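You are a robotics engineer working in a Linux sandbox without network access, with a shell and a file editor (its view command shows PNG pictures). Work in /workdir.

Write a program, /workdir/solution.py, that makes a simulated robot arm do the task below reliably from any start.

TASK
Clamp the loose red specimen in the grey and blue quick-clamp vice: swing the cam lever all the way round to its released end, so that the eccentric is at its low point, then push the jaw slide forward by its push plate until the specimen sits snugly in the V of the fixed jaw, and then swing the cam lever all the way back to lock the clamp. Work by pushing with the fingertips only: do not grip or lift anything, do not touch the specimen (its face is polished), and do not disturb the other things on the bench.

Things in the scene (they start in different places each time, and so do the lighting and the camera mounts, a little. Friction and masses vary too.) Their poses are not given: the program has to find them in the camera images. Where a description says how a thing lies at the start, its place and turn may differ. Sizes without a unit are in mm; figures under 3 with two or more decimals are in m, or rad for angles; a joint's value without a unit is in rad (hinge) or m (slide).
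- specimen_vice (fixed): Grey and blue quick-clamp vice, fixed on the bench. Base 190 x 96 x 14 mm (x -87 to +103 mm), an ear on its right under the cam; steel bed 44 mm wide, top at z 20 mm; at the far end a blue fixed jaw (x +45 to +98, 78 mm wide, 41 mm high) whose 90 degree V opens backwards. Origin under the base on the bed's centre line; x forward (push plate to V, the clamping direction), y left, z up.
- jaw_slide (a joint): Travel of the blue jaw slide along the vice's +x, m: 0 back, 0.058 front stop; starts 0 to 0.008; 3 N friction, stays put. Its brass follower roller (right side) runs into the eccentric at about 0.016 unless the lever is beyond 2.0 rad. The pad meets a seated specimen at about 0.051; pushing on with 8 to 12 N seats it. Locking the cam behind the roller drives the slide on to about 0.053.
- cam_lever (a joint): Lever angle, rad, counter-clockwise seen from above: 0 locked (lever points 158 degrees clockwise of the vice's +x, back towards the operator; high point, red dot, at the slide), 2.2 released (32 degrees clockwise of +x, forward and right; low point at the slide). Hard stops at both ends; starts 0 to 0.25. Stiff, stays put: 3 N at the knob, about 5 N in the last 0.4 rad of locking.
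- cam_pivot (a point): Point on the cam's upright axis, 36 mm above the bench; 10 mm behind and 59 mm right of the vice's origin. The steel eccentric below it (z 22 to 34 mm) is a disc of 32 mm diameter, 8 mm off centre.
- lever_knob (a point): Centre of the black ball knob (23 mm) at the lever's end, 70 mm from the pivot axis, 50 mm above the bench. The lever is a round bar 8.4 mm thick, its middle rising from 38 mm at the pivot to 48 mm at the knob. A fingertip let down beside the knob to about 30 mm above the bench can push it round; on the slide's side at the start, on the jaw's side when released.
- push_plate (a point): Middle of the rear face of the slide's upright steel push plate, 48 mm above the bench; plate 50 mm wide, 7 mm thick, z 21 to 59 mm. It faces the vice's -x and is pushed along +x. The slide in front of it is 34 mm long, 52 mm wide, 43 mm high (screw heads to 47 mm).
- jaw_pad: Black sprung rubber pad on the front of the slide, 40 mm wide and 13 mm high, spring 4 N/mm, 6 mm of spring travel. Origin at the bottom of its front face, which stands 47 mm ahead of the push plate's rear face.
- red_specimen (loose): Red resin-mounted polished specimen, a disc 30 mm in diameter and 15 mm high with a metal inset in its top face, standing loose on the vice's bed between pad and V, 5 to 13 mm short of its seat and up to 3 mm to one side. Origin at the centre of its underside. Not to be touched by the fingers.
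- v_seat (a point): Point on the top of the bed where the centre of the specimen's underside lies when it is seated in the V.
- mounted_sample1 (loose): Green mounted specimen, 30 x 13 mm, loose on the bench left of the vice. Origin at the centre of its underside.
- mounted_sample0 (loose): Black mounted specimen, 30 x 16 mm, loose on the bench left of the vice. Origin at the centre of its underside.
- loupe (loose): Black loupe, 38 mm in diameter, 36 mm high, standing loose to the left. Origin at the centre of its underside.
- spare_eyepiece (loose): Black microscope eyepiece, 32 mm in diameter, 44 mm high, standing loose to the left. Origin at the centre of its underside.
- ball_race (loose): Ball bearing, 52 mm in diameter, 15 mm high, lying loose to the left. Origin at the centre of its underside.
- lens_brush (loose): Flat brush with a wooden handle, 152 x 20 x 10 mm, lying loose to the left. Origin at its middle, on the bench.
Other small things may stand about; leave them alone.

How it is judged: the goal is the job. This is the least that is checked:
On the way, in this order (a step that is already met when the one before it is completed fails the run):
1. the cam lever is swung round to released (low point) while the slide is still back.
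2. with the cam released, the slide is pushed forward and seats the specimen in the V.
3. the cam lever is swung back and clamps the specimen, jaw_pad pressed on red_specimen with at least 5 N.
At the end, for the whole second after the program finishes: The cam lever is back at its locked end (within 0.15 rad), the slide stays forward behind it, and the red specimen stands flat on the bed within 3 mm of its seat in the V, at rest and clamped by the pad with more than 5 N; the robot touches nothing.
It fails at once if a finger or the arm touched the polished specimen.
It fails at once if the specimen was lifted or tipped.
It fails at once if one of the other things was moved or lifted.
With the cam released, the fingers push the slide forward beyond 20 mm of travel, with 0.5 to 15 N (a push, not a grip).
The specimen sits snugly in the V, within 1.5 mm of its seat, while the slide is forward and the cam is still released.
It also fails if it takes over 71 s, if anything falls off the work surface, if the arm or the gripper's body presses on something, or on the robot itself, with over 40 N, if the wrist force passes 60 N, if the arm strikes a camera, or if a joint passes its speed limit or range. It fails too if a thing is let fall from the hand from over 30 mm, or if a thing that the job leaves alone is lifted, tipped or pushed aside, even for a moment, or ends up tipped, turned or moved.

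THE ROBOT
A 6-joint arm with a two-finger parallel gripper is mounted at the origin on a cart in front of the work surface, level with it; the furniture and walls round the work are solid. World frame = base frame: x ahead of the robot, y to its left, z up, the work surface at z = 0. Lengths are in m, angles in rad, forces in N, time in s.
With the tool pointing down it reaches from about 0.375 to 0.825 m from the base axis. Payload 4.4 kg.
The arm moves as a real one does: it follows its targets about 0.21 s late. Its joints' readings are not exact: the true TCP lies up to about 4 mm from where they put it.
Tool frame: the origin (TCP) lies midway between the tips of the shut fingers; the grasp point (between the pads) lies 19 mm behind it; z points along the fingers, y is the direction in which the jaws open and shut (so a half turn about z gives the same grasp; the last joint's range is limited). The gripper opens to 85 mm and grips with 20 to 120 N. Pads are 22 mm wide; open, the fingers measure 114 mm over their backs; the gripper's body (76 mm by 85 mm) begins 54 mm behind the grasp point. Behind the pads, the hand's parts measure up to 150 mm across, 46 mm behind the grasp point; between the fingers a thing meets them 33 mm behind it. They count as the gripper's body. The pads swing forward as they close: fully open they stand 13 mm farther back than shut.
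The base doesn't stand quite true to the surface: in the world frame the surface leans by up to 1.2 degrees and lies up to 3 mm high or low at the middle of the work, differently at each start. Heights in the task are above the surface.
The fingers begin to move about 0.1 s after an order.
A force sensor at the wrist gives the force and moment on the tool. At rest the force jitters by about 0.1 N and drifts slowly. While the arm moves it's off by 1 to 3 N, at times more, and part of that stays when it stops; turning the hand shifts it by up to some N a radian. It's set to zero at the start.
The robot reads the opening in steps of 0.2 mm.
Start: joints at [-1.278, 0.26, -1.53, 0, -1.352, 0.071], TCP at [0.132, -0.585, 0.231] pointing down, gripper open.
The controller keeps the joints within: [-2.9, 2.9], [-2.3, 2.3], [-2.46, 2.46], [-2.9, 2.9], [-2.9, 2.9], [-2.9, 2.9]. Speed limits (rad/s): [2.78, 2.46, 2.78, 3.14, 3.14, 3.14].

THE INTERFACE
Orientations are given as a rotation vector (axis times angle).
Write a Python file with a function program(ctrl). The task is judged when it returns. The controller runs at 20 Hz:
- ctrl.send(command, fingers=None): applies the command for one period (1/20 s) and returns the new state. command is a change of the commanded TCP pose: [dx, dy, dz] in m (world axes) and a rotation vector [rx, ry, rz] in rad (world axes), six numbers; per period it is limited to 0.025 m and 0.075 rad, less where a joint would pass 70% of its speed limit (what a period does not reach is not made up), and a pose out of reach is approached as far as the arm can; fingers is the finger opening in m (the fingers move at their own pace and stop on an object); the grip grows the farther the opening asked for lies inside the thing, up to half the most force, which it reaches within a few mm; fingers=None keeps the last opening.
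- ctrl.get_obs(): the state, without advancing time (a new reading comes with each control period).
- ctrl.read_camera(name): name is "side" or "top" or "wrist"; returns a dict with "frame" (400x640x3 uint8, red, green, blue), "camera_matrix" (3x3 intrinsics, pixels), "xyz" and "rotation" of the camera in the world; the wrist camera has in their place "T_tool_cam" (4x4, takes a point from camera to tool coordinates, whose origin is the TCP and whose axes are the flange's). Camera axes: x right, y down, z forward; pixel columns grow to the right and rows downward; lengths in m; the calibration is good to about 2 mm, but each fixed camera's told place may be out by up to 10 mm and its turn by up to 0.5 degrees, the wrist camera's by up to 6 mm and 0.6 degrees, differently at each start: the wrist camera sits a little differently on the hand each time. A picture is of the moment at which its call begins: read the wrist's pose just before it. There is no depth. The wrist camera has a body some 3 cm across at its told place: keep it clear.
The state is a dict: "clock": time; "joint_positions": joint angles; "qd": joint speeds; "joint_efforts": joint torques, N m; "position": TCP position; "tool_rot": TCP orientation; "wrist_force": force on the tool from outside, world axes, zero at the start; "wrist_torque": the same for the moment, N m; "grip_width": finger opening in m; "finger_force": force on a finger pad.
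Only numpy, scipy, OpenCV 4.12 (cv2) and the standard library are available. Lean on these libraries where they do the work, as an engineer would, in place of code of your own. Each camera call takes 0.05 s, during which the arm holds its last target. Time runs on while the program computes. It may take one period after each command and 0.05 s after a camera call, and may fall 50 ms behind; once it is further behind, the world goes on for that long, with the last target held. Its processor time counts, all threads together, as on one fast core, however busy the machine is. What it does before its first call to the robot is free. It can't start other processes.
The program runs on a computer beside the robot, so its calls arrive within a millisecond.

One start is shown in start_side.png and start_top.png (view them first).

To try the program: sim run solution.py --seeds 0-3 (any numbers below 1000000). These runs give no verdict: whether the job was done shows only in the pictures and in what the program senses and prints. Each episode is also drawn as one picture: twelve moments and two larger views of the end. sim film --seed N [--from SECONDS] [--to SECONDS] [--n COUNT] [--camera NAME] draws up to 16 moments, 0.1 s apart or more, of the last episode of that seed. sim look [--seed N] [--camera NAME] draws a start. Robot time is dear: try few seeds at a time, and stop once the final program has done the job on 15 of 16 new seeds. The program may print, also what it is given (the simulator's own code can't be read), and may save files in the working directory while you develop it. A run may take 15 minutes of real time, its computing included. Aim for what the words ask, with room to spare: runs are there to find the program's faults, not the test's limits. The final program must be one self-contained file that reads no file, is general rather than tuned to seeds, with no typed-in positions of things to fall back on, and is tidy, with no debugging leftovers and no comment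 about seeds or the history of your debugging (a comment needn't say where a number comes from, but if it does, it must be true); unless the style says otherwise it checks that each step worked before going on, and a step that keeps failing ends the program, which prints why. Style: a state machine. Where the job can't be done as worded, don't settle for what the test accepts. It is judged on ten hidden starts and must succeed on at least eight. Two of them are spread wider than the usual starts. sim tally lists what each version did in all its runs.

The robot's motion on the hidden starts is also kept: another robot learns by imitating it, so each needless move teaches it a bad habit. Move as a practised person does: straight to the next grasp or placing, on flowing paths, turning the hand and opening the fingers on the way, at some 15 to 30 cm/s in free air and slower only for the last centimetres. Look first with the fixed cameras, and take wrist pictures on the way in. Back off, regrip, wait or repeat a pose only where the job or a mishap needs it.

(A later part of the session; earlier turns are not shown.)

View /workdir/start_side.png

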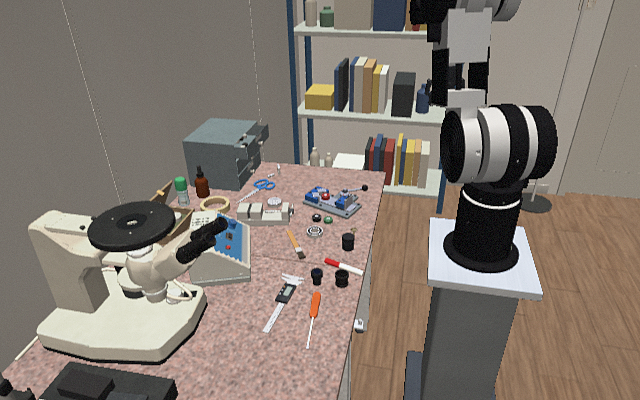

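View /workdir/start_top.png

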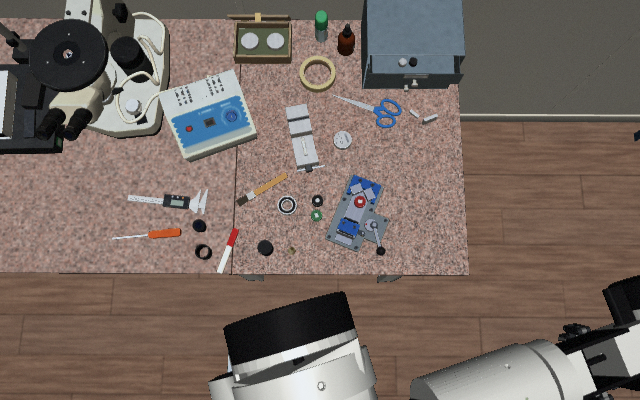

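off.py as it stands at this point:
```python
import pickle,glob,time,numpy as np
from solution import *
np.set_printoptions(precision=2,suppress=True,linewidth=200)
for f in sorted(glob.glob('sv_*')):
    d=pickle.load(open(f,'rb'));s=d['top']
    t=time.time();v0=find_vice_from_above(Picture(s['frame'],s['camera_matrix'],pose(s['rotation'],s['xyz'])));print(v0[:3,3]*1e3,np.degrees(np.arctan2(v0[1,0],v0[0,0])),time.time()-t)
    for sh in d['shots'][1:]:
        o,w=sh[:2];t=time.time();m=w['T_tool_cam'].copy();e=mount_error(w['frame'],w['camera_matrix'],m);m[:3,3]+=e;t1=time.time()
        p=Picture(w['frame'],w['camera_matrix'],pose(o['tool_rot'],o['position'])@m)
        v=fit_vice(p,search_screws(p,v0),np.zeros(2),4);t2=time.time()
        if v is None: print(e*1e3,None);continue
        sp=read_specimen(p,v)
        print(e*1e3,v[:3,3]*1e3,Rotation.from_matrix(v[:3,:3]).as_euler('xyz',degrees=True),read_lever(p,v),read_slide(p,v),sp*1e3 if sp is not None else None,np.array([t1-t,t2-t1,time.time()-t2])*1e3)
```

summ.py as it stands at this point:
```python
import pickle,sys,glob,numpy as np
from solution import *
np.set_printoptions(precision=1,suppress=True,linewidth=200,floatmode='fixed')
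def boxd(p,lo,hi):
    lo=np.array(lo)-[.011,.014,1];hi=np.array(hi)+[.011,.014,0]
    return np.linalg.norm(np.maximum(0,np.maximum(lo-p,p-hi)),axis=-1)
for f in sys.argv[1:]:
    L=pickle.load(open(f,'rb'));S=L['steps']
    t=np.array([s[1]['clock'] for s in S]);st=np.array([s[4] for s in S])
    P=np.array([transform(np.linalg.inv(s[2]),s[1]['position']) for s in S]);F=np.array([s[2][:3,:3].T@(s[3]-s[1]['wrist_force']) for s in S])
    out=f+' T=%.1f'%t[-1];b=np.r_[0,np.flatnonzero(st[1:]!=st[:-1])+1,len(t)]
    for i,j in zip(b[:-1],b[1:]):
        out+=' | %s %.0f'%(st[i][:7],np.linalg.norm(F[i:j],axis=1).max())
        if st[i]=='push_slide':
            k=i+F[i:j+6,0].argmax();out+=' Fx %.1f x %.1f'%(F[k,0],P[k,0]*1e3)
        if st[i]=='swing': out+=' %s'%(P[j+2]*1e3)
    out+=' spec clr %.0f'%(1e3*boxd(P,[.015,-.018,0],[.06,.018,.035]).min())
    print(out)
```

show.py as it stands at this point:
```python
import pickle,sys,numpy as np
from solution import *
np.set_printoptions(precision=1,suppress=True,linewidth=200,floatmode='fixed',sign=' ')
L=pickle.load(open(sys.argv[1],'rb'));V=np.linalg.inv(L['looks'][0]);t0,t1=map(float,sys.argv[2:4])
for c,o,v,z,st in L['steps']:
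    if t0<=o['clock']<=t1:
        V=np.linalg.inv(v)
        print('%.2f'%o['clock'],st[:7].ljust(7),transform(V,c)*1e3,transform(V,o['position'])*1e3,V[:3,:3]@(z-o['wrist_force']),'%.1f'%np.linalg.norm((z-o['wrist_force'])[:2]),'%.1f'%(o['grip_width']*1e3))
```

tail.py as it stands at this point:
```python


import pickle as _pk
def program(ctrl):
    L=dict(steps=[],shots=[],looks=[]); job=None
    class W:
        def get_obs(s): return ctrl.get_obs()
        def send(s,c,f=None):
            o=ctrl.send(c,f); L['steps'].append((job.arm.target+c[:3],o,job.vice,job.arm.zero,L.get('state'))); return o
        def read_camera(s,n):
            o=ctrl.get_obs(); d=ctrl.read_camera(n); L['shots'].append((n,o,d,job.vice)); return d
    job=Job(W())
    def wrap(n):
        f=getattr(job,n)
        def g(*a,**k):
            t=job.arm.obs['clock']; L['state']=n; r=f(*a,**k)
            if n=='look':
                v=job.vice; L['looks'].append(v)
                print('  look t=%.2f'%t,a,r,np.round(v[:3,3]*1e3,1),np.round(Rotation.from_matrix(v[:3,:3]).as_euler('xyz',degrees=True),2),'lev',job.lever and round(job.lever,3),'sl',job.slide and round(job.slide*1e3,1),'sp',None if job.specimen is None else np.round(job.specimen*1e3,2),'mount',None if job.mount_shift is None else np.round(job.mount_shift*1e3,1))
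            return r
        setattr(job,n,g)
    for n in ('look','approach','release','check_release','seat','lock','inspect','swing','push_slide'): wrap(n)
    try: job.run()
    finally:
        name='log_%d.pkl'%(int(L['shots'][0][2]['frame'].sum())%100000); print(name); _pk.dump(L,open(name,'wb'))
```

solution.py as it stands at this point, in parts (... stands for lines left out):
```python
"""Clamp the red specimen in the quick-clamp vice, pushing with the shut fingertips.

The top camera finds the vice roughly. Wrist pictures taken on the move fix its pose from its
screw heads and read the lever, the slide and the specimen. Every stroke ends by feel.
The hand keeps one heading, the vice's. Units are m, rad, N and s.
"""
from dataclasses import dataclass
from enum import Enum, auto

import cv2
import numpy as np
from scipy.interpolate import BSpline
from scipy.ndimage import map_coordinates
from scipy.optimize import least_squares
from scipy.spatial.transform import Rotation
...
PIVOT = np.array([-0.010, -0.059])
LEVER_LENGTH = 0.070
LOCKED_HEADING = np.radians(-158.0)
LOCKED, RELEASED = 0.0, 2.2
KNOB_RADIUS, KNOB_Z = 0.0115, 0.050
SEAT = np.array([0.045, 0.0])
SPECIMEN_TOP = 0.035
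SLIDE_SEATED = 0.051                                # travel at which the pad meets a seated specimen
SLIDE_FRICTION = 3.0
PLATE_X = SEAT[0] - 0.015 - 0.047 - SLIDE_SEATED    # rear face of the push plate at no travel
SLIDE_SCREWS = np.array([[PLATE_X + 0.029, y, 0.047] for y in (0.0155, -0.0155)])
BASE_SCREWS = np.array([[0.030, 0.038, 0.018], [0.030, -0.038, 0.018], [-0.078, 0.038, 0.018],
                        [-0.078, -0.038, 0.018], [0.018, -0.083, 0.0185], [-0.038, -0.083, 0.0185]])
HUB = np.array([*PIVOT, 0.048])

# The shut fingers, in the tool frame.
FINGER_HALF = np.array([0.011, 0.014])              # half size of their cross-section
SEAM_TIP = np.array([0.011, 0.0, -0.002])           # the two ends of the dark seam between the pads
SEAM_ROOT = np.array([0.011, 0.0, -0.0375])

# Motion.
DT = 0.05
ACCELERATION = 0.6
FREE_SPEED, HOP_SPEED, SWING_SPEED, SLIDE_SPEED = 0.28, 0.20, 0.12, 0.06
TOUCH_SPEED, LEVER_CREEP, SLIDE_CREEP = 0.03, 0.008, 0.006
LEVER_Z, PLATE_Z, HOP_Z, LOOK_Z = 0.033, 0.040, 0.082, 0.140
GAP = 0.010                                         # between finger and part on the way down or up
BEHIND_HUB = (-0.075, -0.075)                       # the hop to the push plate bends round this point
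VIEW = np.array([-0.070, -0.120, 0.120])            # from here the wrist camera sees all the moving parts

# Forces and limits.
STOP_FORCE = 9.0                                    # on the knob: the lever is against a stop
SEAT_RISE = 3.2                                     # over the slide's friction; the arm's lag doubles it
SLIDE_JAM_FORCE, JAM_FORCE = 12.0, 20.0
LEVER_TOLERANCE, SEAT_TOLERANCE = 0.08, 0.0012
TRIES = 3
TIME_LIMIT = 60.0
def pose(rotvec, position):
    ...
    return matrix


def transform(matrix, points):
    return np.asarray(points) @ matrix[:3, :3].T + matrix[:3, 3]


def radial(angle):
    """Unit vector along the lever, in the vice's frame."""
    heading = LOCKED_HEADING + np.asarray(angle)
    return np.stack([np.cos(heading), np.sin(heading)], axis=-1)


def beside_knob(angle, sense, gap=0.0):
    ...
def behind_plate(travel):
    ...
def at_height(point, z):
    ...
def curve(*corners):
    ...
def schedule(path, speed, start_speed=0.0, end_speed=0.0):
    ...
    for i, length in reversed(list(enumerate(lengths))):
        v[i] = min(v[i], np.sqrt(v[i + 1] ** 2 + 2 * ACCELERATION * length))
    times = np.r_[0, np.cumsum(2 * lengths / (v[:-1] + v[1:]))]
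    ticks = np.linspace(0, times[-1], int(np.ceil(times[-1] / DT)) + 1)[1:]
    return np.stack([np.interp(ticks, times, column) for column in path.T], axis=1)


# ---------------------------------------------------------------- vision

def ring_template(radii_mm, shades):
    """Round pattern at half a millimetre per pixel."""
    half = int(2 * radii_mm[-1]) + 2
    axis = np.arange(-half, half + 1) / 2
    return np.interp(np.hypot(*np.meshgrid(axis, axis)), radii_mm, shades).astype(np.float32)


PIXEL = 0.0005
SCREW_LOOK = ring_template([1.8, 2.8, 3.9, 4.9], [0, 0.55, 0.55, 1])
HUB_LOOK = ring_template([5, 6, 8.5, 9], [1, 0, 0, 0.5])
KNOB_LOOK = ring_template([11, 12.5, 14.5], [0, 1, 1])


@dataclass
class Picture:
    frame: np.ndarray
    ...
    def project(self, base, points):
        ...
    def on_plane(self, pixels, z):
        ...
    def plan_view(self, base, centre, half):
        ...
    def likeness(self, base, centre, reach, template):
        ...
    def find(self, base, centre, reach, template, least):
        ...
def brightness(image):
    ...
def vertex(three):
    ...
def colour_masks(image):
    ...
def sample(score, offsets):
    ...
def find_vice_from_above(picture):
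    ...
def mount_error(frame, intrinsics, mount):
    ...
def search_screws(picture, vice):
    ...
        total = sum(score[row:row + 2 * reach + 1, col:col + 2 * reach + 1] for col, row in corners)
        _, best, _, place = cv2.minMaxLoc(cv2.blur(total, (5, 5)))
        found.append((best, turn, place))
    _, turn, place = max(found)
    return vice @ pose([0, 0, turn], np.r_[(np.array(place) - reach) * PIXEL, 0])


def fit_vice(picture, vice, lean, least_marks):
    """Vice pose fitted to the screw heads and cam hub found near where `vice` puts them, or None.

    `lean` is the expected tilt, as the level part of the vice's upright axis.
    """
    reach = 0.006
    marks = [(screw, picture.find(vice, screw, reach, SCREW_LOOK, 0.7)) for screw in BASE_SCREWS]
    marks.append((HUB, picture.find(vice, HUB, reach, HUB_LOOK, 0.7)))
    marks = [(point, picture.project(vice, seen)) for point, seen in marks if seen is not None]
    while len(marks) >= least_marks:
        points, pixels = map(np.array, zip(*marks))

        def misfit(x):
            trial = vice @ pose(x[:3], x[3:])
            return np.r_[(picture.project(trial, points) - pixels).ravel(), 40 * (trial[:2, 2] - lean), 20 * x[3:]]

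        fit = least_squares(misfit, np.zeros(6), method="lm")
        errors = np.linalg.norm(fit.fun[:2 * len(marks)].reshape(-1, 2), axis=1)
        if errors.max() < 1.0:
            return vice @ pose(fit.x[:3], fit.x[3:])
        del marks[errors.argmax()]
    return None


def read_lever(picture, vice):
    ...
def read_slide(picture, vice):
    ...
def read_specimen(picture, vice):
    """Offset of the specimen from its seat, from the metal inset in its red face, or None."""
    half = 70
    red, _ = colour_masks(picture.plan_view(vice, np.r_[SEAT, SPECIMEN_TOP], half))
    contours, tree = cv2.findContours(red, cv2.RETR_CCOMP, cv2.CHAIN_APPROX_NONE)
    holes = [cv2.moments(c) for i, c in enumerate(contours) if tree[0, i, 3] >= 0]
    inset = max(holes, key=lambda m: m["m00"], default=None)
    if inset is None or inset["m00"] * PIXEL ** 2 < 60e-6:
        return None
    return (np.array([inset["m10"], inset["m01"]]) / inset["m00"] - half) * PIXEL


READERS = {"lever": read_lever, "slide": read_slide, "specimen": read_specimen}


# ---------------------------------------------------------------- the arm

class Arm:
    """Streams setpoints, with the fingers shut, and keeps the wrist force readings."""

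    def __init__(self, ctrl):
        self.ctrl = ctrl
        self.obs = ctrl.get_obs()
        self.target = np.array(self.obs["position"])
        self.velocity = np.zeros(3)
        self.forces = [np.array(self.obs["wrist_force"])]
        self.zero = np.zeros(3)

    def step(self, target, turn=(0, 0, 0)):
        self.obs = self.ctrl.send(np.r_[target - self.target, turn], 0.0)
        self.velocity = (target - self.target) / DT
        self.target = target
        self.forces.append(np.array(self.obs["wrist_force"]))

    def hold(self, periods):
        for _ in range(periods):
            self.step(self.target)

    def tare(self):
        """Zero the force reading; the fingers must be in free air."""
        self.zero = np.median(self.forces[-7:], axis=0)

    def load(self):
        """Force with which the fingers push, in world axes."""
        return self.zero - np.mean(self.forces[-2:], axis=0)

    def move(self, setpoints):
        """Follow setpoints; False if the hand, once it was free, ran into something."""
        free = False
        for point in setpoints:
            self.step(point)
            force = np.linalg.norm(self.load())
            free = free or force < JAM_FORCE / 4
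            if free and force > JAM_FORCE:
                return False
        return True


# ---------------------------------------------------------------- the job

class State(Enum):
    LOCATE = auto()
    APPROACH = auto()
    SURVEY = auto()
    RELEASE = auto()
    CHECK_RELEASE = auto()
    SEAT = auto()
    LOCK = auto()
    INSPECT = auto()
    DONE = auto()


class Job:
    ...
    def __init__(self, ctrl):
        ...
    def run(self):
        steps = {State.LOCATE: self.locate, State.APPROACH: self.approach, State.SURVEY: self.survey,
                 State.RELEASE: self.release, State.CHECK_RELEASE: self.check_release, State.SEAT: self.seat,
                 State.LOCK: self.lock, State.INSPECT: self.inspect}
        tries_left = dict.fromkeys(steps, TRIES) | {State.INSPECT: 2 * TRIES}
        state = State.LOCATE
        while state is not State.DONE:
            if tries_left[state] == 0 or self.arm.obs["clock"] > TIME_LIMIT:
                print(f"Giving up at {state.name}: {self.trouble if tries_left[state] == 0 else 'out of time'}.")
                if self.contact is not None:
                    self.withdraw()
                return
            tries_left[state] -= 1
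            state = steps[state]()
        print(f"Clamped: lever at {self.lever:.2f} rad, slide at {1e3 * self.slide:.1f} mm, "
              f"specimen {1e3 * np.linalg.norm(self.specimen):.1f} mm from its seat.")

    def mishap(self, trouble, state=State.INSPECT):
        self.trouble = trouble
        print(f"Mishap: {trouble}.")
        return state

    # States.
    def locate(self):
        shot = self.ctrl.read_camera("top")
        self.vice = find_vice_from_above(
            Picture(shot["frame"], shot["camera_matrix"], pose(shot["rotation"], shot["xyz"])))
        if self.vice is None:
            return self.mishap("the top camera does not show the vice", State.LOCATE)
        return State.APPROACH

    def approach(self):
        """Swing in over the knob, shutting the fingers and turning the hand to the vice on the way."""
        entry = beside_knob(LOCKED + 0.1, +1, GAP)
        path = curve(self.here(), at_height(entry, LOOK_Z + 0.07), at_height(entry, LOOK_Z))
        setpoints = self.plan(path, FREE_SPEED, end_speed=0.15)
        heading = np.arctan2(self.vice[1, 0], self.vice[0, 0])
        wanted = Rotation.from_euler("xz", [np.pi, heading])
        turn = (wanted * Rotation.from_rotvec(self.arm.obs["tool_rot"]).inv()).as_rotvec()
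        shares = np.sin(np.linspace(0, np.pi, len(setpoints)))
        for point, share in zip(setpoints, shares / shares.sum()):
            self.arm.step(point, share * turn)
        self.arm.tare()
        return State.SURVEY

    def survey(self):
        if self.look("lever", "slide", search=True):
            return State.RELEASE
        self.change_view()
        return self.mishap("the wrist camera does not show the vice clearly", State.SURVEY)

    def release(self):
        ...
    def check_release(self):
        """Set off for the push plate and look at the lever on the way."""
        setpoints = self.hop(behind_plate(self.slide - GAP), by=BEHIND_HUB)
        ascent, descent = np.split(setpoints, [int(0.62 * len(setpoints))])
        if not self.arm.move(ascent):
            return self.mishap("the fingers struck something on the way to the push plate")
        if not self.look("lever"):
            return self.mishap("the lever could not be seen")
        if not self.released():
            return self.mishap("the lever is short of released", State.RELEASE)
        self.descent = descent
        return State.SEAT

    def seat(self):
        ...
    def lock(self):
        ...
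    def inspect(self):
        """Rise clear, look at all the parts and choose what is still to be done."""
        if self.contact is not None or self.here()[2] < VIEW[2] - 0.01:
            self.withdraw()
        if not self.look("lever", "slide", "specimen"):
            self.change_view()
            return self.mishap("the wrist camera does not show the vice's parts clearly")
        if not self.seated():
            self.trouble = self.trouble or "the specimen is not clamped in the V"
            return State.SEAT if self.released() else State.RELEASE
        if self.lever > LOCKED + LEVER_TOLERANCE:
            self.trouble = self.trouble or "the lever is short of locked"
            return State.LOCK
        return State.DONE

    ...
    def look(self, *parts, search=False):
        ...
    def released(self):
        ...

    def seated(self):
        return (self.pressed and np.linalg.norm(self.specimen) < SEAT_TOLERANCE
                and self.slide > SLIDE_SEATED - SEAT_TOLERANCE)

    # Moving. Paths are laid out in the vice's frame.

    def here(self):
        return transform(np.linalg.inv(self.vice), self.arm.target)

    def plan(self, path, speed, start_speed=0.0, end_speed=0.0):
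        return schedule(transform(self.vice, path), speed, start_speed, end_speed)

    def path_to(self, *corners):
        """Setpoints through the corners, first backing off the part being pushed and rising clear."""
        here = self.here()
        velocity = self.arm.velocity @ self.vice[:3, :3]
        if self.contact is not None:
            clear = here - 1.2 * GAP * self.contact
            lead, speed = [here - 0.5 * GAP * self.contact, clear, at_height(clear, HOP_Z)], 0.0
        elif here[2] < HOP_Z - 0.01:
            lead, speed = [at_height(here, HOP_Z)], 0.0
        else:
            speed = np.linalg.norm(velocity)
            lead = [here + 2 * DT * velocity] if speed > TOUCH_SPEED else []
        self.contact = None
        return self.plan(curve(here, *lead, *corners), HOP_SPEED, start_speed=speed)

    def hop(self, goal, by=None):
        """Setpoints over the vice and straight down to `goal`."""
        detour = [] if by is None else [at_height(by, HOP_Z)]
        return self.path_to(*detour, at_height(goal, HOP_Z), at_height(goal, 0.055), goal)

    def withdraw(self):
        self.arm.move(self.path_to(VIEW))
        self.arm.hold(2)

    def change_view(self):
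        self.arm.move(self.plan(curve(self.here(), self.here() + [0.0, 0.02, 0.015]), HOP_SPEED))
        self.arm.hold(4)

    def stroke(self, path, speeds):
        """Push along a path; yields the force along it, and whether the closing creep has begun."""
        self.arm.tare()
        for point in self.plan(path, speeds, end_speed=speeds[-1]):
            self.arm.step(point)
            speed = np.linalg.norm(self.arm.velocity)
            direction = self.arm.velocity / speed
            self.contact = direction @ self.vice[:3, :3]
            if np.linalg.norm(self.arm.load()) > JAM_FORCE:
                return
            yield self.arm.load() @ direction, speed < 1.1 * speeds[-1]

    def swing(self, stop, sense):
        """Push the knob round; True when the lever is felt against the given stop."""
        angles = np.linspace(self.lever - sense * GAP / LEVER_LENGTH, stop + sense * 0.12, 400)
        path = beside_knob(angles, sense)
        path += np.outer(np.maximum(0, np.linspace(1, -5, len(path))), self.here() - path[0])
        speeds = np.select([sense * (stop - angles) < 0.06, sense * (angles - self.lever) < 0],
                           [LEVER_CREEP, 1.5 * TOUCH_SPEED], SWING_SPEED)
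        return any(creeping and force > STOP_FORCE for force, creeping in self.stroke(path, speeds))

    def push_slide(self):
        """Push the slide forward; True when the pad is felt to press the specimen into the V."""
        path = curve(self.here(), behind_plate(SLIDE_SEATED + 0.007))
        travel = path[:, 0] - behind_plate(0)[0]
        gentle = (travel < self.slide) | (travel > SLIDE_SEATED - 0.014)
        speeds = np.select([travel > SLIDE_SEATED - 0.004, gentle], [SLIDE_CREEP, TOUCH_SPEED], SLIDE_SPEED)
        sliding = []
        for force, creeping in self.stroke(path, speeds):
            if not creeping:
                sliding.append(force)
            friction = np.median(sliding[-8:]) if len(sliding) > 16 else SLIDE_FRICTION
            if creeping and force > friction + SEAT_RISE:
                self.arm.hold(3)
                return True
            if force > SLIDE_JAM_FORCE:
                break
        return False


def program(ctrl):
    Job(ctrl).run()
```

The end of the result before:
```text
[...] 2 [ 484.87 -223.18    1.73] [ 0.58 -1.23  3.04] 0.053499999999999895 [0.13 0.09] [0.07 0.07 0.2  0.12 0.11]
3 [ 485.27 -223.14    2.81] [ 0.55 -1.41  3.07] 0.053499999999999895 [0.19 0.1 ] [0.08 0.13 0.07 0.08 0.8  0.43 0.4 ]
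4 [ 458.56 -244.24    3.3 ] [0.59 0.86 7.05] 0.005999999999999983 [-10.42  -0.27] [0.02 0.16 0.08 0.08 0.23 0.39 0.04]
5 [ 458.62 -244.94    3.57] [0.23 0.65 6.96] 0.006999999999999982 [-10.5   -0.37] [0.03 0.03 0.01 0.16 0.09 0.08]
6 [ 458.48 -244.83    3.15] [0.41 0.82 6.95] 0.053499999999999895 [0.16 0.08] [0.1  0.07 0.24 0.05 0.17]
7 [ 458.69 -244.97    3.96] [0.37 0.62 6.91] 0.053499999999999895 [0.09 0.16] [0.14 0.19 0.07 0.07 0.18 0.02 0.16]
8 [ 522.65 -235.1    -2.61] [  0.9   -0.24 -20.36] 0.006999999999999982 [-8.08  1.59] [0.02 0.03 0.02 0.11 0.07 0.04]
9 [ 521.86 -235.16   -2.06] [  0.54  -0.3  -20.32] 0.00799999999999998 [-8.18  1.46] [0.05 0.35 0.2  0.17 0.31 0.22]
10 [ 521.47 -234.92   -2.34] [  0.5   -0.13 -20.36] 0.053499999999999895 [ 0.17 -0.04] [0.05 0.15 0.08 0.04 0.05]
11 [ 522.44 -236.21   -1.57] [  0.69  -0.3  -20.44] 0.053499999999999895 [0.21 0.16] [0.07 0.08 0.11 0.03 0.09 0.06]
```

```bash
cd /workdir; python3 - <<'E'
s=open('solution.py').read()
def rep(a,b):
    global s
    assert s.count(a)==1,(s.count(a),a)
    s=s.replace(a,b)
def between(a,b,new):
    global s
    i=s.index(a);j=s.index(b,i);s=s[:i]+new+s[j:]
rep("The hand keeps one heading, the vice's. Units are m, rad, N and s.","""The hand points down and turns with the lever, so that the flat edge of the pads does the pushing.
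A hand place is (x, y, z, heading). Units are m, rad, N and s.""")
rep("SLIDE_FRICTION = 3.0\n","")
rep("PLATE_X + 0.029,","PLATE_X + 0.0295,")
rep("HUB = np.array([*PIVOT, 0.048])","HUB = np.array([*PIVOT, 0.046])")
between("FINGER_HALF = ","SEAM_TIP","PAD_HALF_WIDTH = 0.011\n")
between("# Motion.","\n\n# ------",'''# Motion.
DT = 0.05
ACCELERATION, TURN_RATE = 0.6, 1.35
FREE_SPEED, HOP_SPEED, SWING_SPEED, SLIDE_SPEED = 0.28, 0.20, 0.10, 0.06
TOUCH_SPEED, LEVER_CREEP, SLIDE_CREEP = 0.035, 0.008, 0.006
LEVER_Z, PLATE_Z, HOP_Z, LOOK_Z = 0.033, 0.040, 0.082, 0.140
GAP = 0.010                                         # between finger and part on the way down or up
BEHIND_HUB = np.array([-0.075, -0.075, HOP_Z, 0.3])  # the hop to the push plate bends round this place
VIEW = np.array([-0.065, -0.055, 0.125, LOCKED_HEADING + np.pi / 2])  # all moving parts are in sight from here

# Forces and limits.
FRICTION = 3.0                                      # of the lever at the knob, and of the slide
STOP_RISE, SEAT_RISE = 4.0, 3.2                     # rise that ends a stroke; the arm's lag adds as much again
SLIDE_JAM_FORCE, JAM_FORCE = 12.0, 22.0
LEVER_TOLERANCE, SEAT_TOLERANCE = 0.08, 0.0013
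TRIES = 3
TIME_LIMIT = 60.0
''')
between("def radial(","# ---------------------------------------------------------------- vision",'''def heading_of(matrix):
    return np.arctan2(matrix[1, 0], matrix[0, 0])


def carry(matrix, places):
    """Hand places taken from one frame into another."""
    return np.concatenate([transform(matrix, places[..., :3]), places[..., 3:] + heading_of(matrix)], axis=-1)


def radial(angle):
    """Unit vector along the lever, in the vice's frame."""
    heading = LOCKED_HEADING + np.asarray(angle)
    return np.stack([np.cos(heading), np.sin(heading)], axis=-1)


def beside_knob(angle, sense, gap=0.0):
    """Hand place from which the knob at `angle` is pushed counter-clockwise (+1) or back (-1)."""
    tangent = angle + np.pi / 2
    xy = PIVOT + LEVER_LENGTH * radial(angle) - sense * (KNOB_RADIUS + PAD_HALF_WIDTH + gap) * radial(tangent)
    return np.r_[xy, LEVER_Z, LOCKED_HEADING + tangent]


def behind_plate(travel):
    """Hand place that touches the push plate at the given slide travel."""
    return np.array([PLATE_X + travel - PAD_HALF_WIDTH, 0.0, PLATE_Z, 0.0])


def at_height(place, z):
    return np.r_[place[:2], z, place[3]]


def curve(*corners):
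    """Smooth path from the first corner to the last that rounds the ones between."""
    degree = min(2, len(corners) - 1)
    knots = np.r_[[0] * degree, np.linspace(0, 1, len(corners) - degree + 1), [1] * degree]
    return BSpline(knots, np.array(corners), degree)(np.linspace(0, 1, 240))


def schedule(path, speed, start_speed=0.0, end_speed=0.0):
    """One setpoint per period along a path, within the speed (one, or one per point) and the arm's limits."""
    steps = np.diff(path, axis=0)
    lengths = np.linalg.norm(steps[:, :3], axis=1) + 1e-9
    bend = np.linalg.norm(np.diff(steps[:, :3] / lengths[:, None], axis=0), axis=1) / lengths[1:]
    twist = abs(steps[1:, 3]) / lengths[1:]
    limit = np.minimum(np.sqrt(1.5 * ACCELERATION / (bend + 1e-6)), TURN_RATE / (twist + 1e-6))
    v = np.minimum(speed, np.r_[start_speed, limit, end_speed])
    for i, length in enumerate(lengths):
        v[i + 1] = min(v[i + 1], np.sqrt(v[i] ** 2 + 2 * ACCELERATION * length))
    for i, length in reversed(list(enumerate(lengths))):
        v[i] = min(v[i], np.sqrt(v[i + 1] ** 2 + 2 * ACCELERATION * length))
    times = np.r_[0, np.cumsum(2 * lengths / (v[:-1] + v[1:]))]
    ticks = np.linspace(0, times[-1], int(np.ceil(times[-1] / DT)) + 1)[1:]
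    return np.stack([np.interp(ticks, times, column) for column in path.T], axis=1)


''')
rep("HUB_LOOK = ring_template([5, 6, 8.5, 9], [1, 0, 0, 0.5])","SOCKET_LOOK = ring_template([1.7, 2.7], [0, 1])\nHUB_LOOK = ring_template([4.8, 6], [1, 0])")
between("    reach = 0.006\n","    marks = [(point, picture.project",'''    marks = [(screw, find_screw(picture, vice, screw)) for screw in BASE_SCREWS]
    marks.append((HUB, picture.find(vice, HUB, 0.006, HUB_LOOK, 0.7)))
''')
rep("def fit_vice(",'''def find_screw(picture, vice, screw):
    """A screw head near its expected place, centred on its socket, which a slanting view does not shift."""
    head = picture.find(vice, screw, 0.006, SCREW_LOOK, 0.6)
    return None if head is None else picture.find(vice, head, 0.002, SOCKET_LOOK, 0.5)


def fit_vice(''')
rep('''        self.target = np.array(self.obs["position"])
''','''        self.target = np.r_[self.obs["position"], heading_of(pose(self.obs["tool_rot"], 0))]
''')
between("    def step(self","    def hold",'''    def step(self, target):
        change = target - self.target
        self.obs = self.ctrl.send(np.r_[change[:3], 0, 0, change[3]], 0.0)
        self.velocity = change[:3] / DT
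        self.target = target
        self.forces.append(np.array(self.obs["wrist_force"]))

''')
between("    def approach(","    def survey",'''    def approach(self):
        """Swing in over the knob, shutting the fingers and turning the hand on the way."""
        entry = beside_knob(LOCKED + 0.1, +1, GAP)
        path = curve(self.here(), at_height(entry, LOOK_Z + 0.07), at_height(entry, LOOK_Z))
        if not self.arm.move(self.plan(path, FREE_SPEED, end_speed=0.15)):
            return self.mishap("the hand struck something on the way to the vice", State.FAILED)
        return State.SURVEY

''')
rep("    DONE = auto()\n","    DONE = auto()\n    FAILED = auto()\n")
between("        while state is not State.DONE:","    def mishap",'''        while state in steps:
            if self.arm.obs["clock"] > TIME_LIMIT:
                state = self.mishap("out of time", State.FAILED)
            elif tries_left[state] == 0:
                self.trouble = f"{state.name} keeps failing: {self.trouble}"
                state = State.FAILED
            else:
                tries_left[state] -= 1
                state = steps[state]()
        if state is State.DONE:
            print(f"Clamped: lever at {self.lever:.2f} rad, slide at {1e3 * self.slide:.1f} mm, "
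                  f"specimen {1e3 * np.linalg.norm(self.specimen):.1f} mm from its seat.")
            return
        print(f"Giving up: {self.trouble}.")
        if self.contact is not None:
            self.withdraw()

''')
rep('''            self.trouble = self.trouble or "the specimen is not clamped in the V"
            return State.SEAT if self.released() else State.RELEASE
''','''            return self.mishap("the specimen is not yet seated", State.SEAT if self.released() else State.RELEASE)
''')
rep('''            self.trouble = self.trouble or "the lever is short of locked"
            return State.LOCK
''','''            return self.mishap("the lever is short of locked", State.LOCK)
''')
between("    def here(self)","def program",'''    def here(self):
        return carry(np.linalg.inv(self.vice), self.arm.target)

    def plan(self, path, speed, start_speed=0.0, end_speed=0.0):
        return schedule(carry(self.vice, path), speed, start_speed, end_speed)

    def path_to(self, *corners):
        """Setpoints through the corners, first backing off the part being pushed and rising clear."""
        here = self.here()
        velocity = np.r_[self.arm.velocity @ self.vice[:3, :3], 0]
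        if self.contact is not None:
            back = -GAP * np.r_[self.contact, 0]
            lead, speed = [here + 0.5 * back, here + 1.2 * back, at_height(here + 1.2 * back, HOP_Z)], 0.0
        elif here[2] < HOP_Z - 0.01:
            lead, speed = [at_height(here, HOP_Z)], 0.0
        else:
            speed = np.linalg.norm(velocity)
            lead = [here + 2 * DT * velocity] if speed > TOUCH_SPEED else []
        self.contact = None
        return self.plan(curve(here, *lead, *corners), HOP_SPEED, start_speed=speed)

    def hop(self, goal, *by):
        """Setpoints over the vice and straight down to `goal`."""
        return self.path_to(*by, at_height(goal, HOP_Z), at_height(goal, 0.055), goal)

    def withdraw(self):
        self.arm.move(self.path_to(VIEW))
        self.arm.hold(2)

    def change_view(self):
        self.arm.move(self.plan(curve(self.here(), self.here() + [0.0, 0.02, 0.015, 0.2]), HOP_SPEED))
        self.arm.hold(4)

    def stroke(self, path, speeds, rise, jam_force):
        """Push along a path that ends in a creep; True if the force rose by `rise` during the creep."""
        self.arm.tare()
        history = [FRICTION] * 16
        for point in self.plan(path, speeds, end_speed=speeds[-1]):
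            self.arm.step(point)
            speed = np.linalg.norm(self.arm.velocity)
            direction = self.arm.velocity / speed
            self.contact = direction @ self.vice[:3, :3]
            force = self.arm.load() @ direction
            if speed < 1.1 * speeds[-1] and force > max(np.median(history[-16:-4]), FRICTION) + rise:
                return True
            if force > jam_force or np.linalg.norm(self.arm.load()) > JAM_FORCE:
                return False
            history.append(force)
        return False

    def swing(self, stop, sense):
        """Push the knob round; True when the lever is felt against the given stop."""
        angles = np.linspace(self.lever, stop + sense * 0.12, 200)
        arc = np.array([beside_knob(angle, sense) for angle in angles])
        lead_in = np.linspace(self.here(), arc[0], 20, endpoint=False)
        speeds = np.r_[np.full(len(lead_in), TOUCH_SPEED),
                       np.where(sense * (stop - angles) < 0.05, LEVER_CREEP, SWING_SPEED)]
        return self.stroke(np.r_[lead_in, arc], speeds, STOP_RISE, JAM_FORCE)

    def push_slide(self):
        """Push the slide forward; True when the pad is felt to press the specimen into the V."""
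        path = curve(self.here(), behind_plate(SLIDE_SEATED + 0.007))
        travel = path[:, 0] - behind_plate(0)[0]
        gentle = (travel < self.slide) | (travel > SLIDE_SEATED - 0.014)
        speeds = np.select([travel > SLIDE_SEATED - 0.0035, gentle], [SLIDE_CREEP, TOUCH_SPEED], SLIDE_SPEED)
        return self.stroke(path, speeds, SEAT_RISE, SLIDE_JAM_FORCE)


''')
rep("by=BEHIND_HUB","BEHIND_HUB")
open('solution.py','w').write(s)
E
sed -i 's/job.arm.target+c\[:3\]/job.arm.target[:3]+c[:3]/' tail.py
OMP_NUM_THREADS=1 python3 off.py; rm log_*; cat solution.py tail.py > dev.py; sim run dev.py --seeds 2; python3 summ.py log_*; python3 show.py log_3859.pkl 2.5 20 | awk 'NR%2==0'
```

```text
[ 510.63 -197.88    0.  ] -22.788854625266637 0.014245033264160156
[ 4.27 -3.16  2.42] [ 507.16 -193.36    5.07] [  0.78   0.07 -22.38] 0.1320000000000002 0.005499999999999984 [-6.4   2.46] [ 7.72 35.49  7.78]
[ 4.27 -3.16  2.42] [ 506.96 -194.26    4.93] [  1.02   0.09 -22.41] 0.1320000000000002 0.005499999999999984 [-6.38  2.56] [ 4.67 32.63  8.01]
[ 4.28 -3.16  2.42] [ 507.38 -195.34    5.24] [  0.91  -0.37 -22.42] 0.1320000000000002 0.004999999999999984 [-6.34  2.8 ] [ 4.82 30.93  7.22]
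[ 4.28 -3.16  2.42] [ 506.71 -194.1     3.9 ] [  0.94   0.18 -22.41] 0.1320000000000002 0.005499999999999984 [-6.36  2.33] [ 4.69 37.45  8.  ]
[ 4.28 -3.16  2.42] [ 506.31 -194.41    5.67] [  0.74   0.31 -22.33] None 0.007499999999999981 [-6.57  2.36] [ 4.87 30.39  7.33]
[ 4.28 -3.16  2.42] [ 505.24 -194.19    3.71] [  0.4    0.25 -22.35] None 0.005499999999999984 [-6.18  2.3 ] [ 4.94 31.56  7.07]
[ 451.01 -231.01    0.  ] 7.733262430187323 0.007409095764160156
[2.89 2.91 2.27] [ 458.64 -244.36    3.38] [0.25 0.6  7.08] 0.14800000000000021 0.005999999999999983 [-10.36  -0.42] [ 4.62 32.3   8.7 ]
[2.9  2.91 2.27] [ 458.63 -244.95    3.33] [0.2  0.76 7.06] 0.14800000000000021 0.005999999999999983 [-10.47  -0.35] [ 4.74 32.17  8.87]
[2.89 2.91 2.27] [ 459.03 -244.62    3.67] [0.16 0.53 6.97] 0.14800000000000021 0.004999999999999984 [-10.39  -0.36] [ 4.55 30.42  6.76]
[2.9  2.91 2.27] [ 458.55 -244.71    3.11] [0.26 0.74 7.01] 0.15600000000000022 0.005999999999999983 None [ 4.45 30.03  8.06]
[2.91 2.91 2.28] [ 458.97 -244.98    3.62] [0.2  0.5  6.98] None 0.007499999999999981 [-10.45  -0.36] [ 4.53 28.89  7.61]
[2.9  2.91 2.27] [ 458.98 -245.08    3.15] [0.11 0.52 7.03] None 0.005999999999999983 [-10.41  -0.37] [ 4.63 30.46  7.08]
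seed 2: ran (16.95 s)
  peaks (forces smoothed over 0.04 s; joint_speed as a share of its limit): {'wrist_N': 19.77, 'joint_speed': 0.46}
  printed:
      look t=2.05 ('lever', 'slide') True [ 522.7 -234.2   -2.1] [  0.45  -0.04 -20.41] lev 0.16 sl 6.0 sp None mount [ 3.8 -1.9  2.2]
      look t=6.70 ('lever',) True [ 522.3 -235.9   -2. ] [  0.68  -0.31 -20.61] lev 2.2 sl 6.0 sp None mount [ 3.8 -1.9  2.2]
      look t=9.80 ('slide', 'specimen') True [ 521.5 -234.9   -2.5] [  0.53  -0.17 -20.41] lev 2.2 sl 52.5 sp [ 0.07 -0.06] mount [ 3.8 -1.9  2.2]
      look t=15.60 ('lever', 'slide', 'specimen') True [ 522.5 -234.    -2.1] [  0.63   0.06 -20.42] lev 0.004 sl 52.5 sp [0.16 0.08] mount [ 3.8 -1.9  2.2]
    Clamped: lever at 0.00 rad, slide at 52.5 mm, specimen 0.2 mm from its seat.
    log_3859.pkl
seed 2 drawn, picture: /workdir/pics/film_9_2.png
1 run
log_3859.pkl T=15.6 | approac 3 | release 2 | swing 15 [  39.3 -115.3   33.9] | check_r 20 | seat 4 | push_sl 10 Fx 10.1 x -24.6 | lock 14 | swing 15 [ -67.3 -107.0   33.4] | inspect 19 spec clr 29
2.55 release [-86.7 -67.4  59.0] [-82.1 -62.2 100.6] [ 0.8  0.8 -1.1] 1.1 0.0
2.65 release [-86.7 -67.4  44.6] [-84.2 -64.0  81.8] [ 0.2 -0.3  0.7] 0.3 0.0
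2.75 release [-86.7 -67.4  35.9] [-85.7 -64.9  63.8] [ 0.5 -0.7  1.6] 0.8 0.0
2.85 release [-86.7 -67.4  33.0] [-87.1 -65.2  48.6] [ 1.0 -0.3  0.6] 1.0 0.0
2.95 swing   [-85.4 -69.5  33.0] [-88.1 -65.8  38.4] [-0.7  0.4 -0.4] 0.7 0.0
3.05 swing   [-83.6 -72.5  33.0] [-88.1 -67.1  34.1] [-1.1  0.4 -0.6] 1.2 0.0
3.15 swing   [-81.8 -75.5  33.0] [-88.2 -69.2  32.8] [-1.3 -0.1 -1.1] 1.3 0.0
3.25 swing   [-80.0 -81.5  33.0] [-88.2 -72.0  32.4] [-0.1  0.1 -0.6] 0.1 0.0
3.35 swing   [-76.3 -90.7  33.0] [-84.6 -76.0  33.3] [-1.8  0.2 -1.4] 1.8 0.0
3.45 swing   [-71.5 -99.3  33.0] [-80.6 -82.3  33.8] [ 4.9 -1.8 -0.9] 5.2 0.0
3.55 swing   [ -65.5 -107.2   33.0] [-76.6 -90.3  33.4] [ 3.3 -1.6 -2.1] 3.7 0.0
3.65 swing   [ -58.6 -114.2   33.0] [-71.1 -98.8  33.2] [ 3.0  1.5 -1.5] 3.3 0.0
3.75 swing   [ -50.7 -120.2   33.0] [ -65.5 -106.7   33.1] [ 4.7  0.5 -2.9] 4.7 0.0
3.85 swing   [ -42.2 -125.1   33.0] [ -58.6 -113.7   33.1] [ 5.0  1.5 -4.2] 5.2 0.0
3.95 swing   [ -33.0 -128.8   33.0] [ -51.0 -119.9   33.0] [ 2.8  0.7 -2.8] 2.9 0.0
4.05 swing   [ -23.5 -131.3   33.0] [ -42.5 -124.9   33.0] [ 0.9  2.5 -0.8] 2.7 0.0
4.15 swing   [ -13.6 -132.4   33.0] [ -33.4 -128.8   33.0] [ 4.7  2.9 -2.9] 5.5 0.0
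4.25 swing   [  -3.8 -132.3   33.0] [ -23.9 -131.5   32.9] [ 2.3  2.1 -2.9] 3.1 0.0
4.35 swing   [   6.0 -130.8   33.0] [ -14.5 -133.6   32.9] [ 3.5 -2.2 -0.1] 4.2 -0.0
4.45 swing   [  15.5 -128.0   33.0] [  -5.5 -135.4   32.7] [ 3.2 -2.8 -0.8] 4.2 0.0
4.55 swing   [  24.5 -123.9   33.0] [   3.9 -135.1   32.6] [ 3.5 -1.7 -0.9] 3.9 0.0
4.65 swing   [  32.1 -119.3   33.0] [  13.6 -132.8   32.6] [ 2.1  1.2 -3.7] 2.4 0.0
4.75 swing   [  35.1 -117.1   33.0] [  22.7 -129.1   32.6] [ 0.9  1.1 -2.8] 1.4 0.0
4.85 swing   [  35.7 -116.6   33.0] [  29.9 -125.5   32.4] [ 2.2 -0.6 -2.3] 2.3 0.0
4.95 swing   [  36.3 -116.1   33.0] [  33.6 -123.1   32.0] [ 1.5  1.2 -2.7] 1.9 0.0
5.05 swing   [  36.9 -115.6   33.0] [  34.9 -121.9   32.1] [-0.3  3.9 -0.4] 3.9 -0.0
5.15 swing   [  37.5 -115.1   33.0] [  35.5 -120.1   33.1] [ 0.5  3.4  1.9] 3.4 0.0
5.25 swing   [  38.1 -114.6   33.0] [  36.8 -118.1   34.0] [ 0.1  1.9  1.3] 1.9 0.0
5.35 swing   [  38.7 -114.1   33.0] [  38.0 -116.5   34.3] [-0.5  2.8  1.0] 2.9 0.0
5.45 swing   [  39.3 -113.5   33.0] [  38.8 -115.5   34.1] [ 0.5  9.1 -3.4] 9.1 0.0
5.55 check_r [  39.1 -113.7   33.0] [  39.2 -115.3   33.9] [ 4.3 15.1 -7.0] 15.8 0.0
5.65 check_r [  35.0 -117.5   33.0] [  39.3 -115.3   33.9] [ 5.5 16.0 -7.9] 17.0 0.0
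5.75 check_r [  32.3 -120.0   34.4] [  39.4 -115.3   33.9] [ 3.8 17.3 -8.4] 17.8 0.0
5.85 check_r [  31.1 -121.0   42.5] [  39.3 -115.6   34.0] [ 2.5 10.5 -6.0] 10.8 0.0
5.95 check_r [  30.8 -121.3   56.3] [  38.1 -116.5   35.2] [-0.1 -0.4  0.2] 0.4 0.0
6.05 check_r [  27.6 -120.0   68.0] [  33.5 -117.5   41.0] [ 1.4 -0.7 -1.0] 1.6 0.0
6.15 check_r [  16.2 -115.0   76.5] [  31.2 -118.9   53.4] [ 0.8 -1.6  0.0] 1.8 0.0
6.25 check_r [  -1.2 -107.3   80.8] [  28.4 -118.7   67.5] [-0.7  1.0 -1.5] 1.2 0.0
6.35 check_r [-19.3 -99.4  82.0] [  18.9 -116.8   77.4] [ 0.4 -3.0 -1.1] 3.1 0.0
6.45 check_r [-37.0 -90.8  82.0] [   1.8 -111.3   82.5] [-2.3 -1.1 -2.1] 2.5 0.0
6.55 check_r [-53.5 -79.9  82.0] [ -18.2 -103.1   85.0] [-1.7 -1.2 -0.0] 2.1 0.0
6.65 check_r [-67.4 -66.0  82.0] [-35.3 -93.9  86.2] [ 0.0  1.2  1.9] 1.2 0.0
6.80 seat    [-76.3 -46.9  82.4] [-58.1 -74.5  87.3] [-2.0 -3.3 -0.2] 3.8 0.0
6.90 seat    [-79.7 -27.4  82.1] [-68.5 -62.6  88.1] [ 0.1  0.1 -1.8] 0.1 0.0
7.00 seat    [-81.6 -10.1  79.7] [-74.3 -48.8  88.3] [-2.0 -0.7 -0.7] 2.1 0.0
7.10 seat    [-82.7  -0.1  73.9] [-77.9 -31.9  87.2] [-0.8 -1.4 -1.8] 1.6 0.0
7.20 seat    [-83.0   1.7  65.0] [-80.0 -16.5  84.4] [-1.4 -1.0 -1.0] 1.7 0.0
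7.30 seat    [-83.0   1.6  51.9] [-80.4  -6.6  80.1] [-0.9 -1.2 -1.6] 1.5 0.0
7.40 seat    [-83.1   1.6  43.2] [-78.6  -2.5  73.7] [-0.5 -0.7 -1.0] 0.8 0.0
7.50 seat    [-83.1   1.6  40.2] [-79.1  -1.1  61.7] [-1.6 -1.0 -0.7] 1.9 0.0
7.60 push_sl [-80.7   1.5  40.2] [-83.2  -0.5  48.0] [-0.3  0.6  0.0] 0.6 0.0
7.70 push_sl [-77.2   1.4  40.2] [-85.9  -0.0  39.5] [ 0.6 -0.0  1.1] 0.6 0.0
7.80 push_sl [-73.8   1.3  40.2] [-86.8   0.4  36.4] [ 1.1  0.4  0.5] 1.2 0.0
7.90 push_sl [-68.8   1.2  40.2] [-83.8   0.7  37.3] [ 1.8  1.6  0.4] 2.4 0.0
8.00 push_sl [-62.9   1.1  40.2] [-75.7   0.9  40.7] [ 0.8  0.2 -0.7] 0.9 0.0
8.10 push_sl [-57.0   0.9  40.1] [-67.2   1.0  42.4] [ 3.2  0.4  2.1] 3.2 0.0
8.20 push_sl [-51.1   0.8  40.1] [-60.5   1.1  41.6] [ 3.7  0.6 -3.5] 3.8 0.0
8.30 push_sl [-45.2   0.6  40.1] [-56.0   1.1  40.2] [ 4.4 -0.1 -3.1] 4.4 0.0
8.40 push_sl [-40.6   0.5  40.1] [-51.0   1.2  39.5] [ 3.5 -0.1 -2.9] 3.6 0.0
8.50 push_sl [-37.2   0.4  40.1] [-45.6   1.3  39.6] [ 3.3  1.5  3.9] 3.6 -0.0
8.60 push_sl [-33.8   0.3  40.0] [-41.2   1.3  39.8] [ 3.3  0.6  4.3] 3.3 0.0
8.70 push_sl [-31.3   0.3  40.0] [-37.5   1.3  40.1] [ 3.4  0.6  3.8] 3.5 0.0
8.80 push_sl [-30.7   0.2  40.0] [-34.0   1.4  40.6] [ 3.6  0.7  3.3] 3.6 0.0
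8.90 push_sl [-30.1   0.2  40.0] [-31.5   1.4  40.7] [ 3.5  0.3  2.7] 3.5 0.0
9.00 push_sl [-29.6   0.2  40.0] [-30.5   1.2  40.7] [ 3.9 -2.6  0.2] 4.7 0.0
9.10 push_sl [-29.0   0.2  40.0] [-30.0   0.7  40.8] [ 3.7 -2.3  1.3] 4.4 0.0
9.20 push_sl [-28.4   0.2  40.0] [-29.5   0.3  40.9] [ 3.5 -2.5  2.2] 4.4 0.0
9.30 push_sl [-27.8   0.2  40.0] [-28.8   0.1  41.0] [ 3.6 -2.7  0.8] 4.5 0.0
9.40 push_sl [-27.2   0.2  40.0] [-28.0   0.0  41.0] [ 3.8 -2.4 -1.7] 4.4 0.0
9.50 push_sl [-26.6   0.1  40.0] [-27.4  -0.1  40.8] [ 3.9 -1.5 -2.3] 4.2 0.0
9.60 push_sl [-26.0   0.1  40.0] [-27.0  -0.1  40.7] [ 5.1 -1.2 -3.9] 5.2 0.0
9.70 push_sl [-25.4   0.1  40.0] [-26.7  -0.2  40.6] [ 6.3 -1.6 -5.6] 6.5 0.0
9.80 push_sl [-24.8   0.1  40.0] [-26.3  -0.2  40.6] [ 7.8 -1.9 -6.1] 8.0 0.0
9.95 lock    [-26.6  -0.5  40.5] [-24.6  -0.8  41.1] [10.1 -2.5 -8.9] 10.4 0.0
10.05 lock    [-32.3  -0.4  40.5] [-24.6  -0.8  41.0] [ 9.0 -1.9 -7.3] 9.2 0.0
10.15 lock    [-34.8  -0.3  45.0] [-24.8  -0.8  41.1] [ 3.1 -1.3 -1.8] 3.4 0.0
10.25 lock    [-35.7  -0.3  56.0] [-28.2  -0.9  41.2] [-0.1  1.2  0.6] 1.2 0.0
10.35 lock    [-34.7  -1.0  66.9] [-32.7  -0.9  44.8] [ 0.3  0.5  1.4] 0.6 0.0
10.45 lock    [-26.8  -6.3  75.0] [-35.4  -0.8  55.2] [ 0.2  0.2  0.1] 0.3 0.0
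10.55 lock    [-13.8 -14.9  79.5] [-35.6  -2.3  66.0] [ 0.9 -0.8  1.1] 1.3 0.0
10.65 lock    [ -0.5 -23.8  81.4] [-28.6  -7.0  75.9] [ 0.1 -0.9  2.0] 1.0 0.0
10.75 lock    [ 12.7 -32.6  82.0] [-14.8 -14.4  84.7] [ 0.2 -1.4  0.0] 1.4 0.0
10.85 lock    [ 26.0 -41.4  81.8] [ -1.1 -22.9  88.2] [ 0.7  1.1 -0.7] 1.3 0.0
10.95 lock    [ 39.2 -50.2  81.0] [ 11.0 -31.6  87.5] [ 0.2  0.7 -0.4] 0.7 0.0
11.05 lock    [ 52.5 -59.1  78.9] [ 23.1 -40.4  86.0] [ 1.6 -0.5 -1.7] 1.7 0.0
11.15 lock    [ 62.9 -66.0  74.7] [ 36.1 -49.2  84.9] [ 2.0 -0.4  0.3] 2.0 0.0
11.25 lock    [ 66.6 -68.5  68.4] [ 49.3 -57.6  83.1] [ 1.6  1.1  0.3] 1.9 0.0
11.35 lock    [ 66.6 -68.5  58.0] [ 59.4 -64.1  78.7] [ 1.3  1.5  1.0] 2.0 0.0
11.45 lock    [ 66.6 -68.5  44.4] [ 61.7 -67.1  71.2] [ 0.6 -0.0 -0.8] 0.6 0.0
11.55 lock    [ 66.6 -68.5  35.9] [ 63.6 -68.0  61.5] [ 0.5  0.3 -0.4] 0.6 0.0
11.65 lock    [ 66.6 -68.5  33.0] [ 65.7 -68.4  51.1] [ 0.7  0.5  0.7] 0.9 0.0
11.75 swing   [ 65.3 -70.5  33.0] [ 65.8 -68.4  41.3] [-0.1 -1.0 -0.1] 1.0 0.0
11.85 swing   [ 63.5 -73.5  33.0] [ 65.3 -68.8  35.2] [-0.3  0.0 -0.1] 0.3 0.0
11.95 swing   [ 61.6 -76.4  33.0] [ 66.0 -70.8  34.2] [ 0.0 -0.5 -1.2] 0.5 0.0
12.05 swing   [ 59.8 -82.2  33.0] [ 65.9 -73.8  33.9] [-0.2 -0.3 -0.3] 0.4 0.0
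12.15 swing   [ 56.1 -91.3  33.0] [ 63.1 -77.5  32.6] [-3.7 -2.4 -1.1] 4.4 0.0
12.25 swing   [ 51.2 -99.8  33.0] [ 60.4 -83.4  32.4] [-5.9 -1.1  1.3] 6.1 0.0
12.35 swing   [  45.2 -107.5   33.0] [ 57.1 -91.2  32.7] [-2.3 -2.4  2.1] 3.3 0.0
12.45 swing   [  38.3 -114.4   33.0] [ 52.3 -99.4  32.5] [-2.9 -2.1  0.9] 3.6 0.0
12.55 swing   [  30.5 -120.4   33.0] [  46.5 -107.1   32.4] [-3.1 -1.5  0.5] 3.5 0.0
12.65 swing   [  22.0 -125.2   33.0] [  39.6 -114.1   32.4] [-2.2 -2.9 -0.9] 3.6 -0.0
12.75 swing   [  12.9 -128.9   33.0] [  32.0 -120.0   32.5] [-3.6 -4.3 -0.4] 5.6 -0.0
12.85 swing   [   3.4 -131.3   33.0] [  23.7 -125.0   32.6] [-1.9 -5.8  0.3] 6.1 -0.0
12.95 swing   [  -6.4 -132.4   33.0] [  14.8 -128.8   32.7] [-3.7 -1.4  0.9] 4.0 -0.0
13.05 swing   [ -16.2 -132.3   33.0] [   5.5 -131.4   32.8] [-3.2 -2.8  0.9] 4.2 -0.0
13.15 swing   [ -25.9 -130.8   33.0] [  -4.0 -132.6   32.9] [-5.1 -1.6  1.0] 5.4 -0.0
13.25 swing   [ -35.3 -128.0   33.0] [ -13.7 -132.6   33.1] [-3.2 -2.8  1.5] 4.3 0.0
13.35 swing   [ -44.2 -124.1   33.0] [ -23.2 -131.3   33.2] [-3.8 -0.8  3.9] 3.9 0.0
13.45 swing   [ -52.6 -118.9   33.0] [ -32.7 -129.2   33.3] [-3.5  0.0  0.5] 3.5 0.0
13.55 swing   [ -60.1 -112.9   33.0] [ -42.0 -127.0   33.5] [-3.1  0.2  0.6] 3.1 0.0
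13.65 swing   [ -63.9 -109.0   33.0] [ -50.7 -123.5   33.8] [-4.3  1.9 -0.8] 4.8 0.0
13.75 swing   [ -64.7 -108.1   33.0] [ -57.6 -118.5   34.0] [-4.6  2.8  3.7] 5.4 0.0
13.85 swing   [ -65.3 -107.5   33.0] [ -61.9 -114.8   34.6] [-3.5  3.7  4.3] 5.1 0.0
13.95 swing   [ -65.8 -106.9   33.0] [ -63.6 -113.1   34.8] [-1.9  3.9  3.4] 4.3 0.0
14.05 swing   [ -66.3 -106.3   33.0] [ -64.6 -111.8   34.2] [ 0.1  6.0 -4.0] 6.1 -0.0
14.15 swing   [ -66.8 -105.7   33.0] [ -65.6 -110.1   33.4] [-1.4  5.2 -4.9] 5.4 -0.0
14.25 swing   [ -67.3 -105.1   33.0] [ -66.2 -108.7   33.1] [ 1.2  6.6 -3.9] 6.8 -0.0
14.35 swing   [ -67.8 -104.4   33.0] [ -67.0 -107.5   33.0] [ 0.3  9.3 -3.6] 9.3 -0.0
14.45 inspect [ -67.6 -104.7   33.0] [ -67.1 -107.1   33.3] [ 0.9 17.0 -0.4] 17.0 -0.0
14.55 inspect [ -64.1 -109.1   33.0] [ -67.3 -107.0   33.4] [-0.5 19.2  2.1] 19.2 -0.0
14.65 inspect [ -61.9 -112.0   34.4] [ -67.3 -107.0   33.4] [-0.4 19.2  1.8] 19.2 -0.0
14.75 inspect [ -61.0 -113.2   42.6] [ -67.0 -107.3   33.4] [  5.8  12.2   0.8] 13.5 -0.0
14.85 inspect [ -60.7 -113.6   56.7] [ -64.6 -108.7   35.5] [-0.7  0.3  0.7] 0.8 0.0
14.95 inspect [ -61.0 -109.3   72.1] [ -65.1 -110.0   40.7] [ 0.3  1.8  0.5] 1.8 0.0
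15.05 inspect [-61.8 -97.6  88.2] [ -64.4 -110.7   51.4] [-0.6  1.2  0.4] 1.3 0.0
15.15 inspect [-62.9 -83.4 102.2] [ -63.7 -108.8   68.0] [-0.5  0.5 -0.0] 0.8 0.0
15.25 inspect [-63.9 -69.8 113.7] [-61.3 -99.7  87.7] [ 2.6  0.8  0.5] 2.7 0.0
15.35 inspect [-64.6 -60.4 121.0] [-58.0 -86.0 106.6] [ 0.5  0.0 -2.0] 0.5 0.0
15.45 inspect [-64.9 -55.9 124.3] [-56.3 -72.6 120.4] [-1.0  0.4 -1.8] 1.1 0.0
15.55 inspect [-65.0 -55.0 125.0] [-58.1 -62.9 126.2] [-0.4  0.1 -0.7] 0.4 0.0
```

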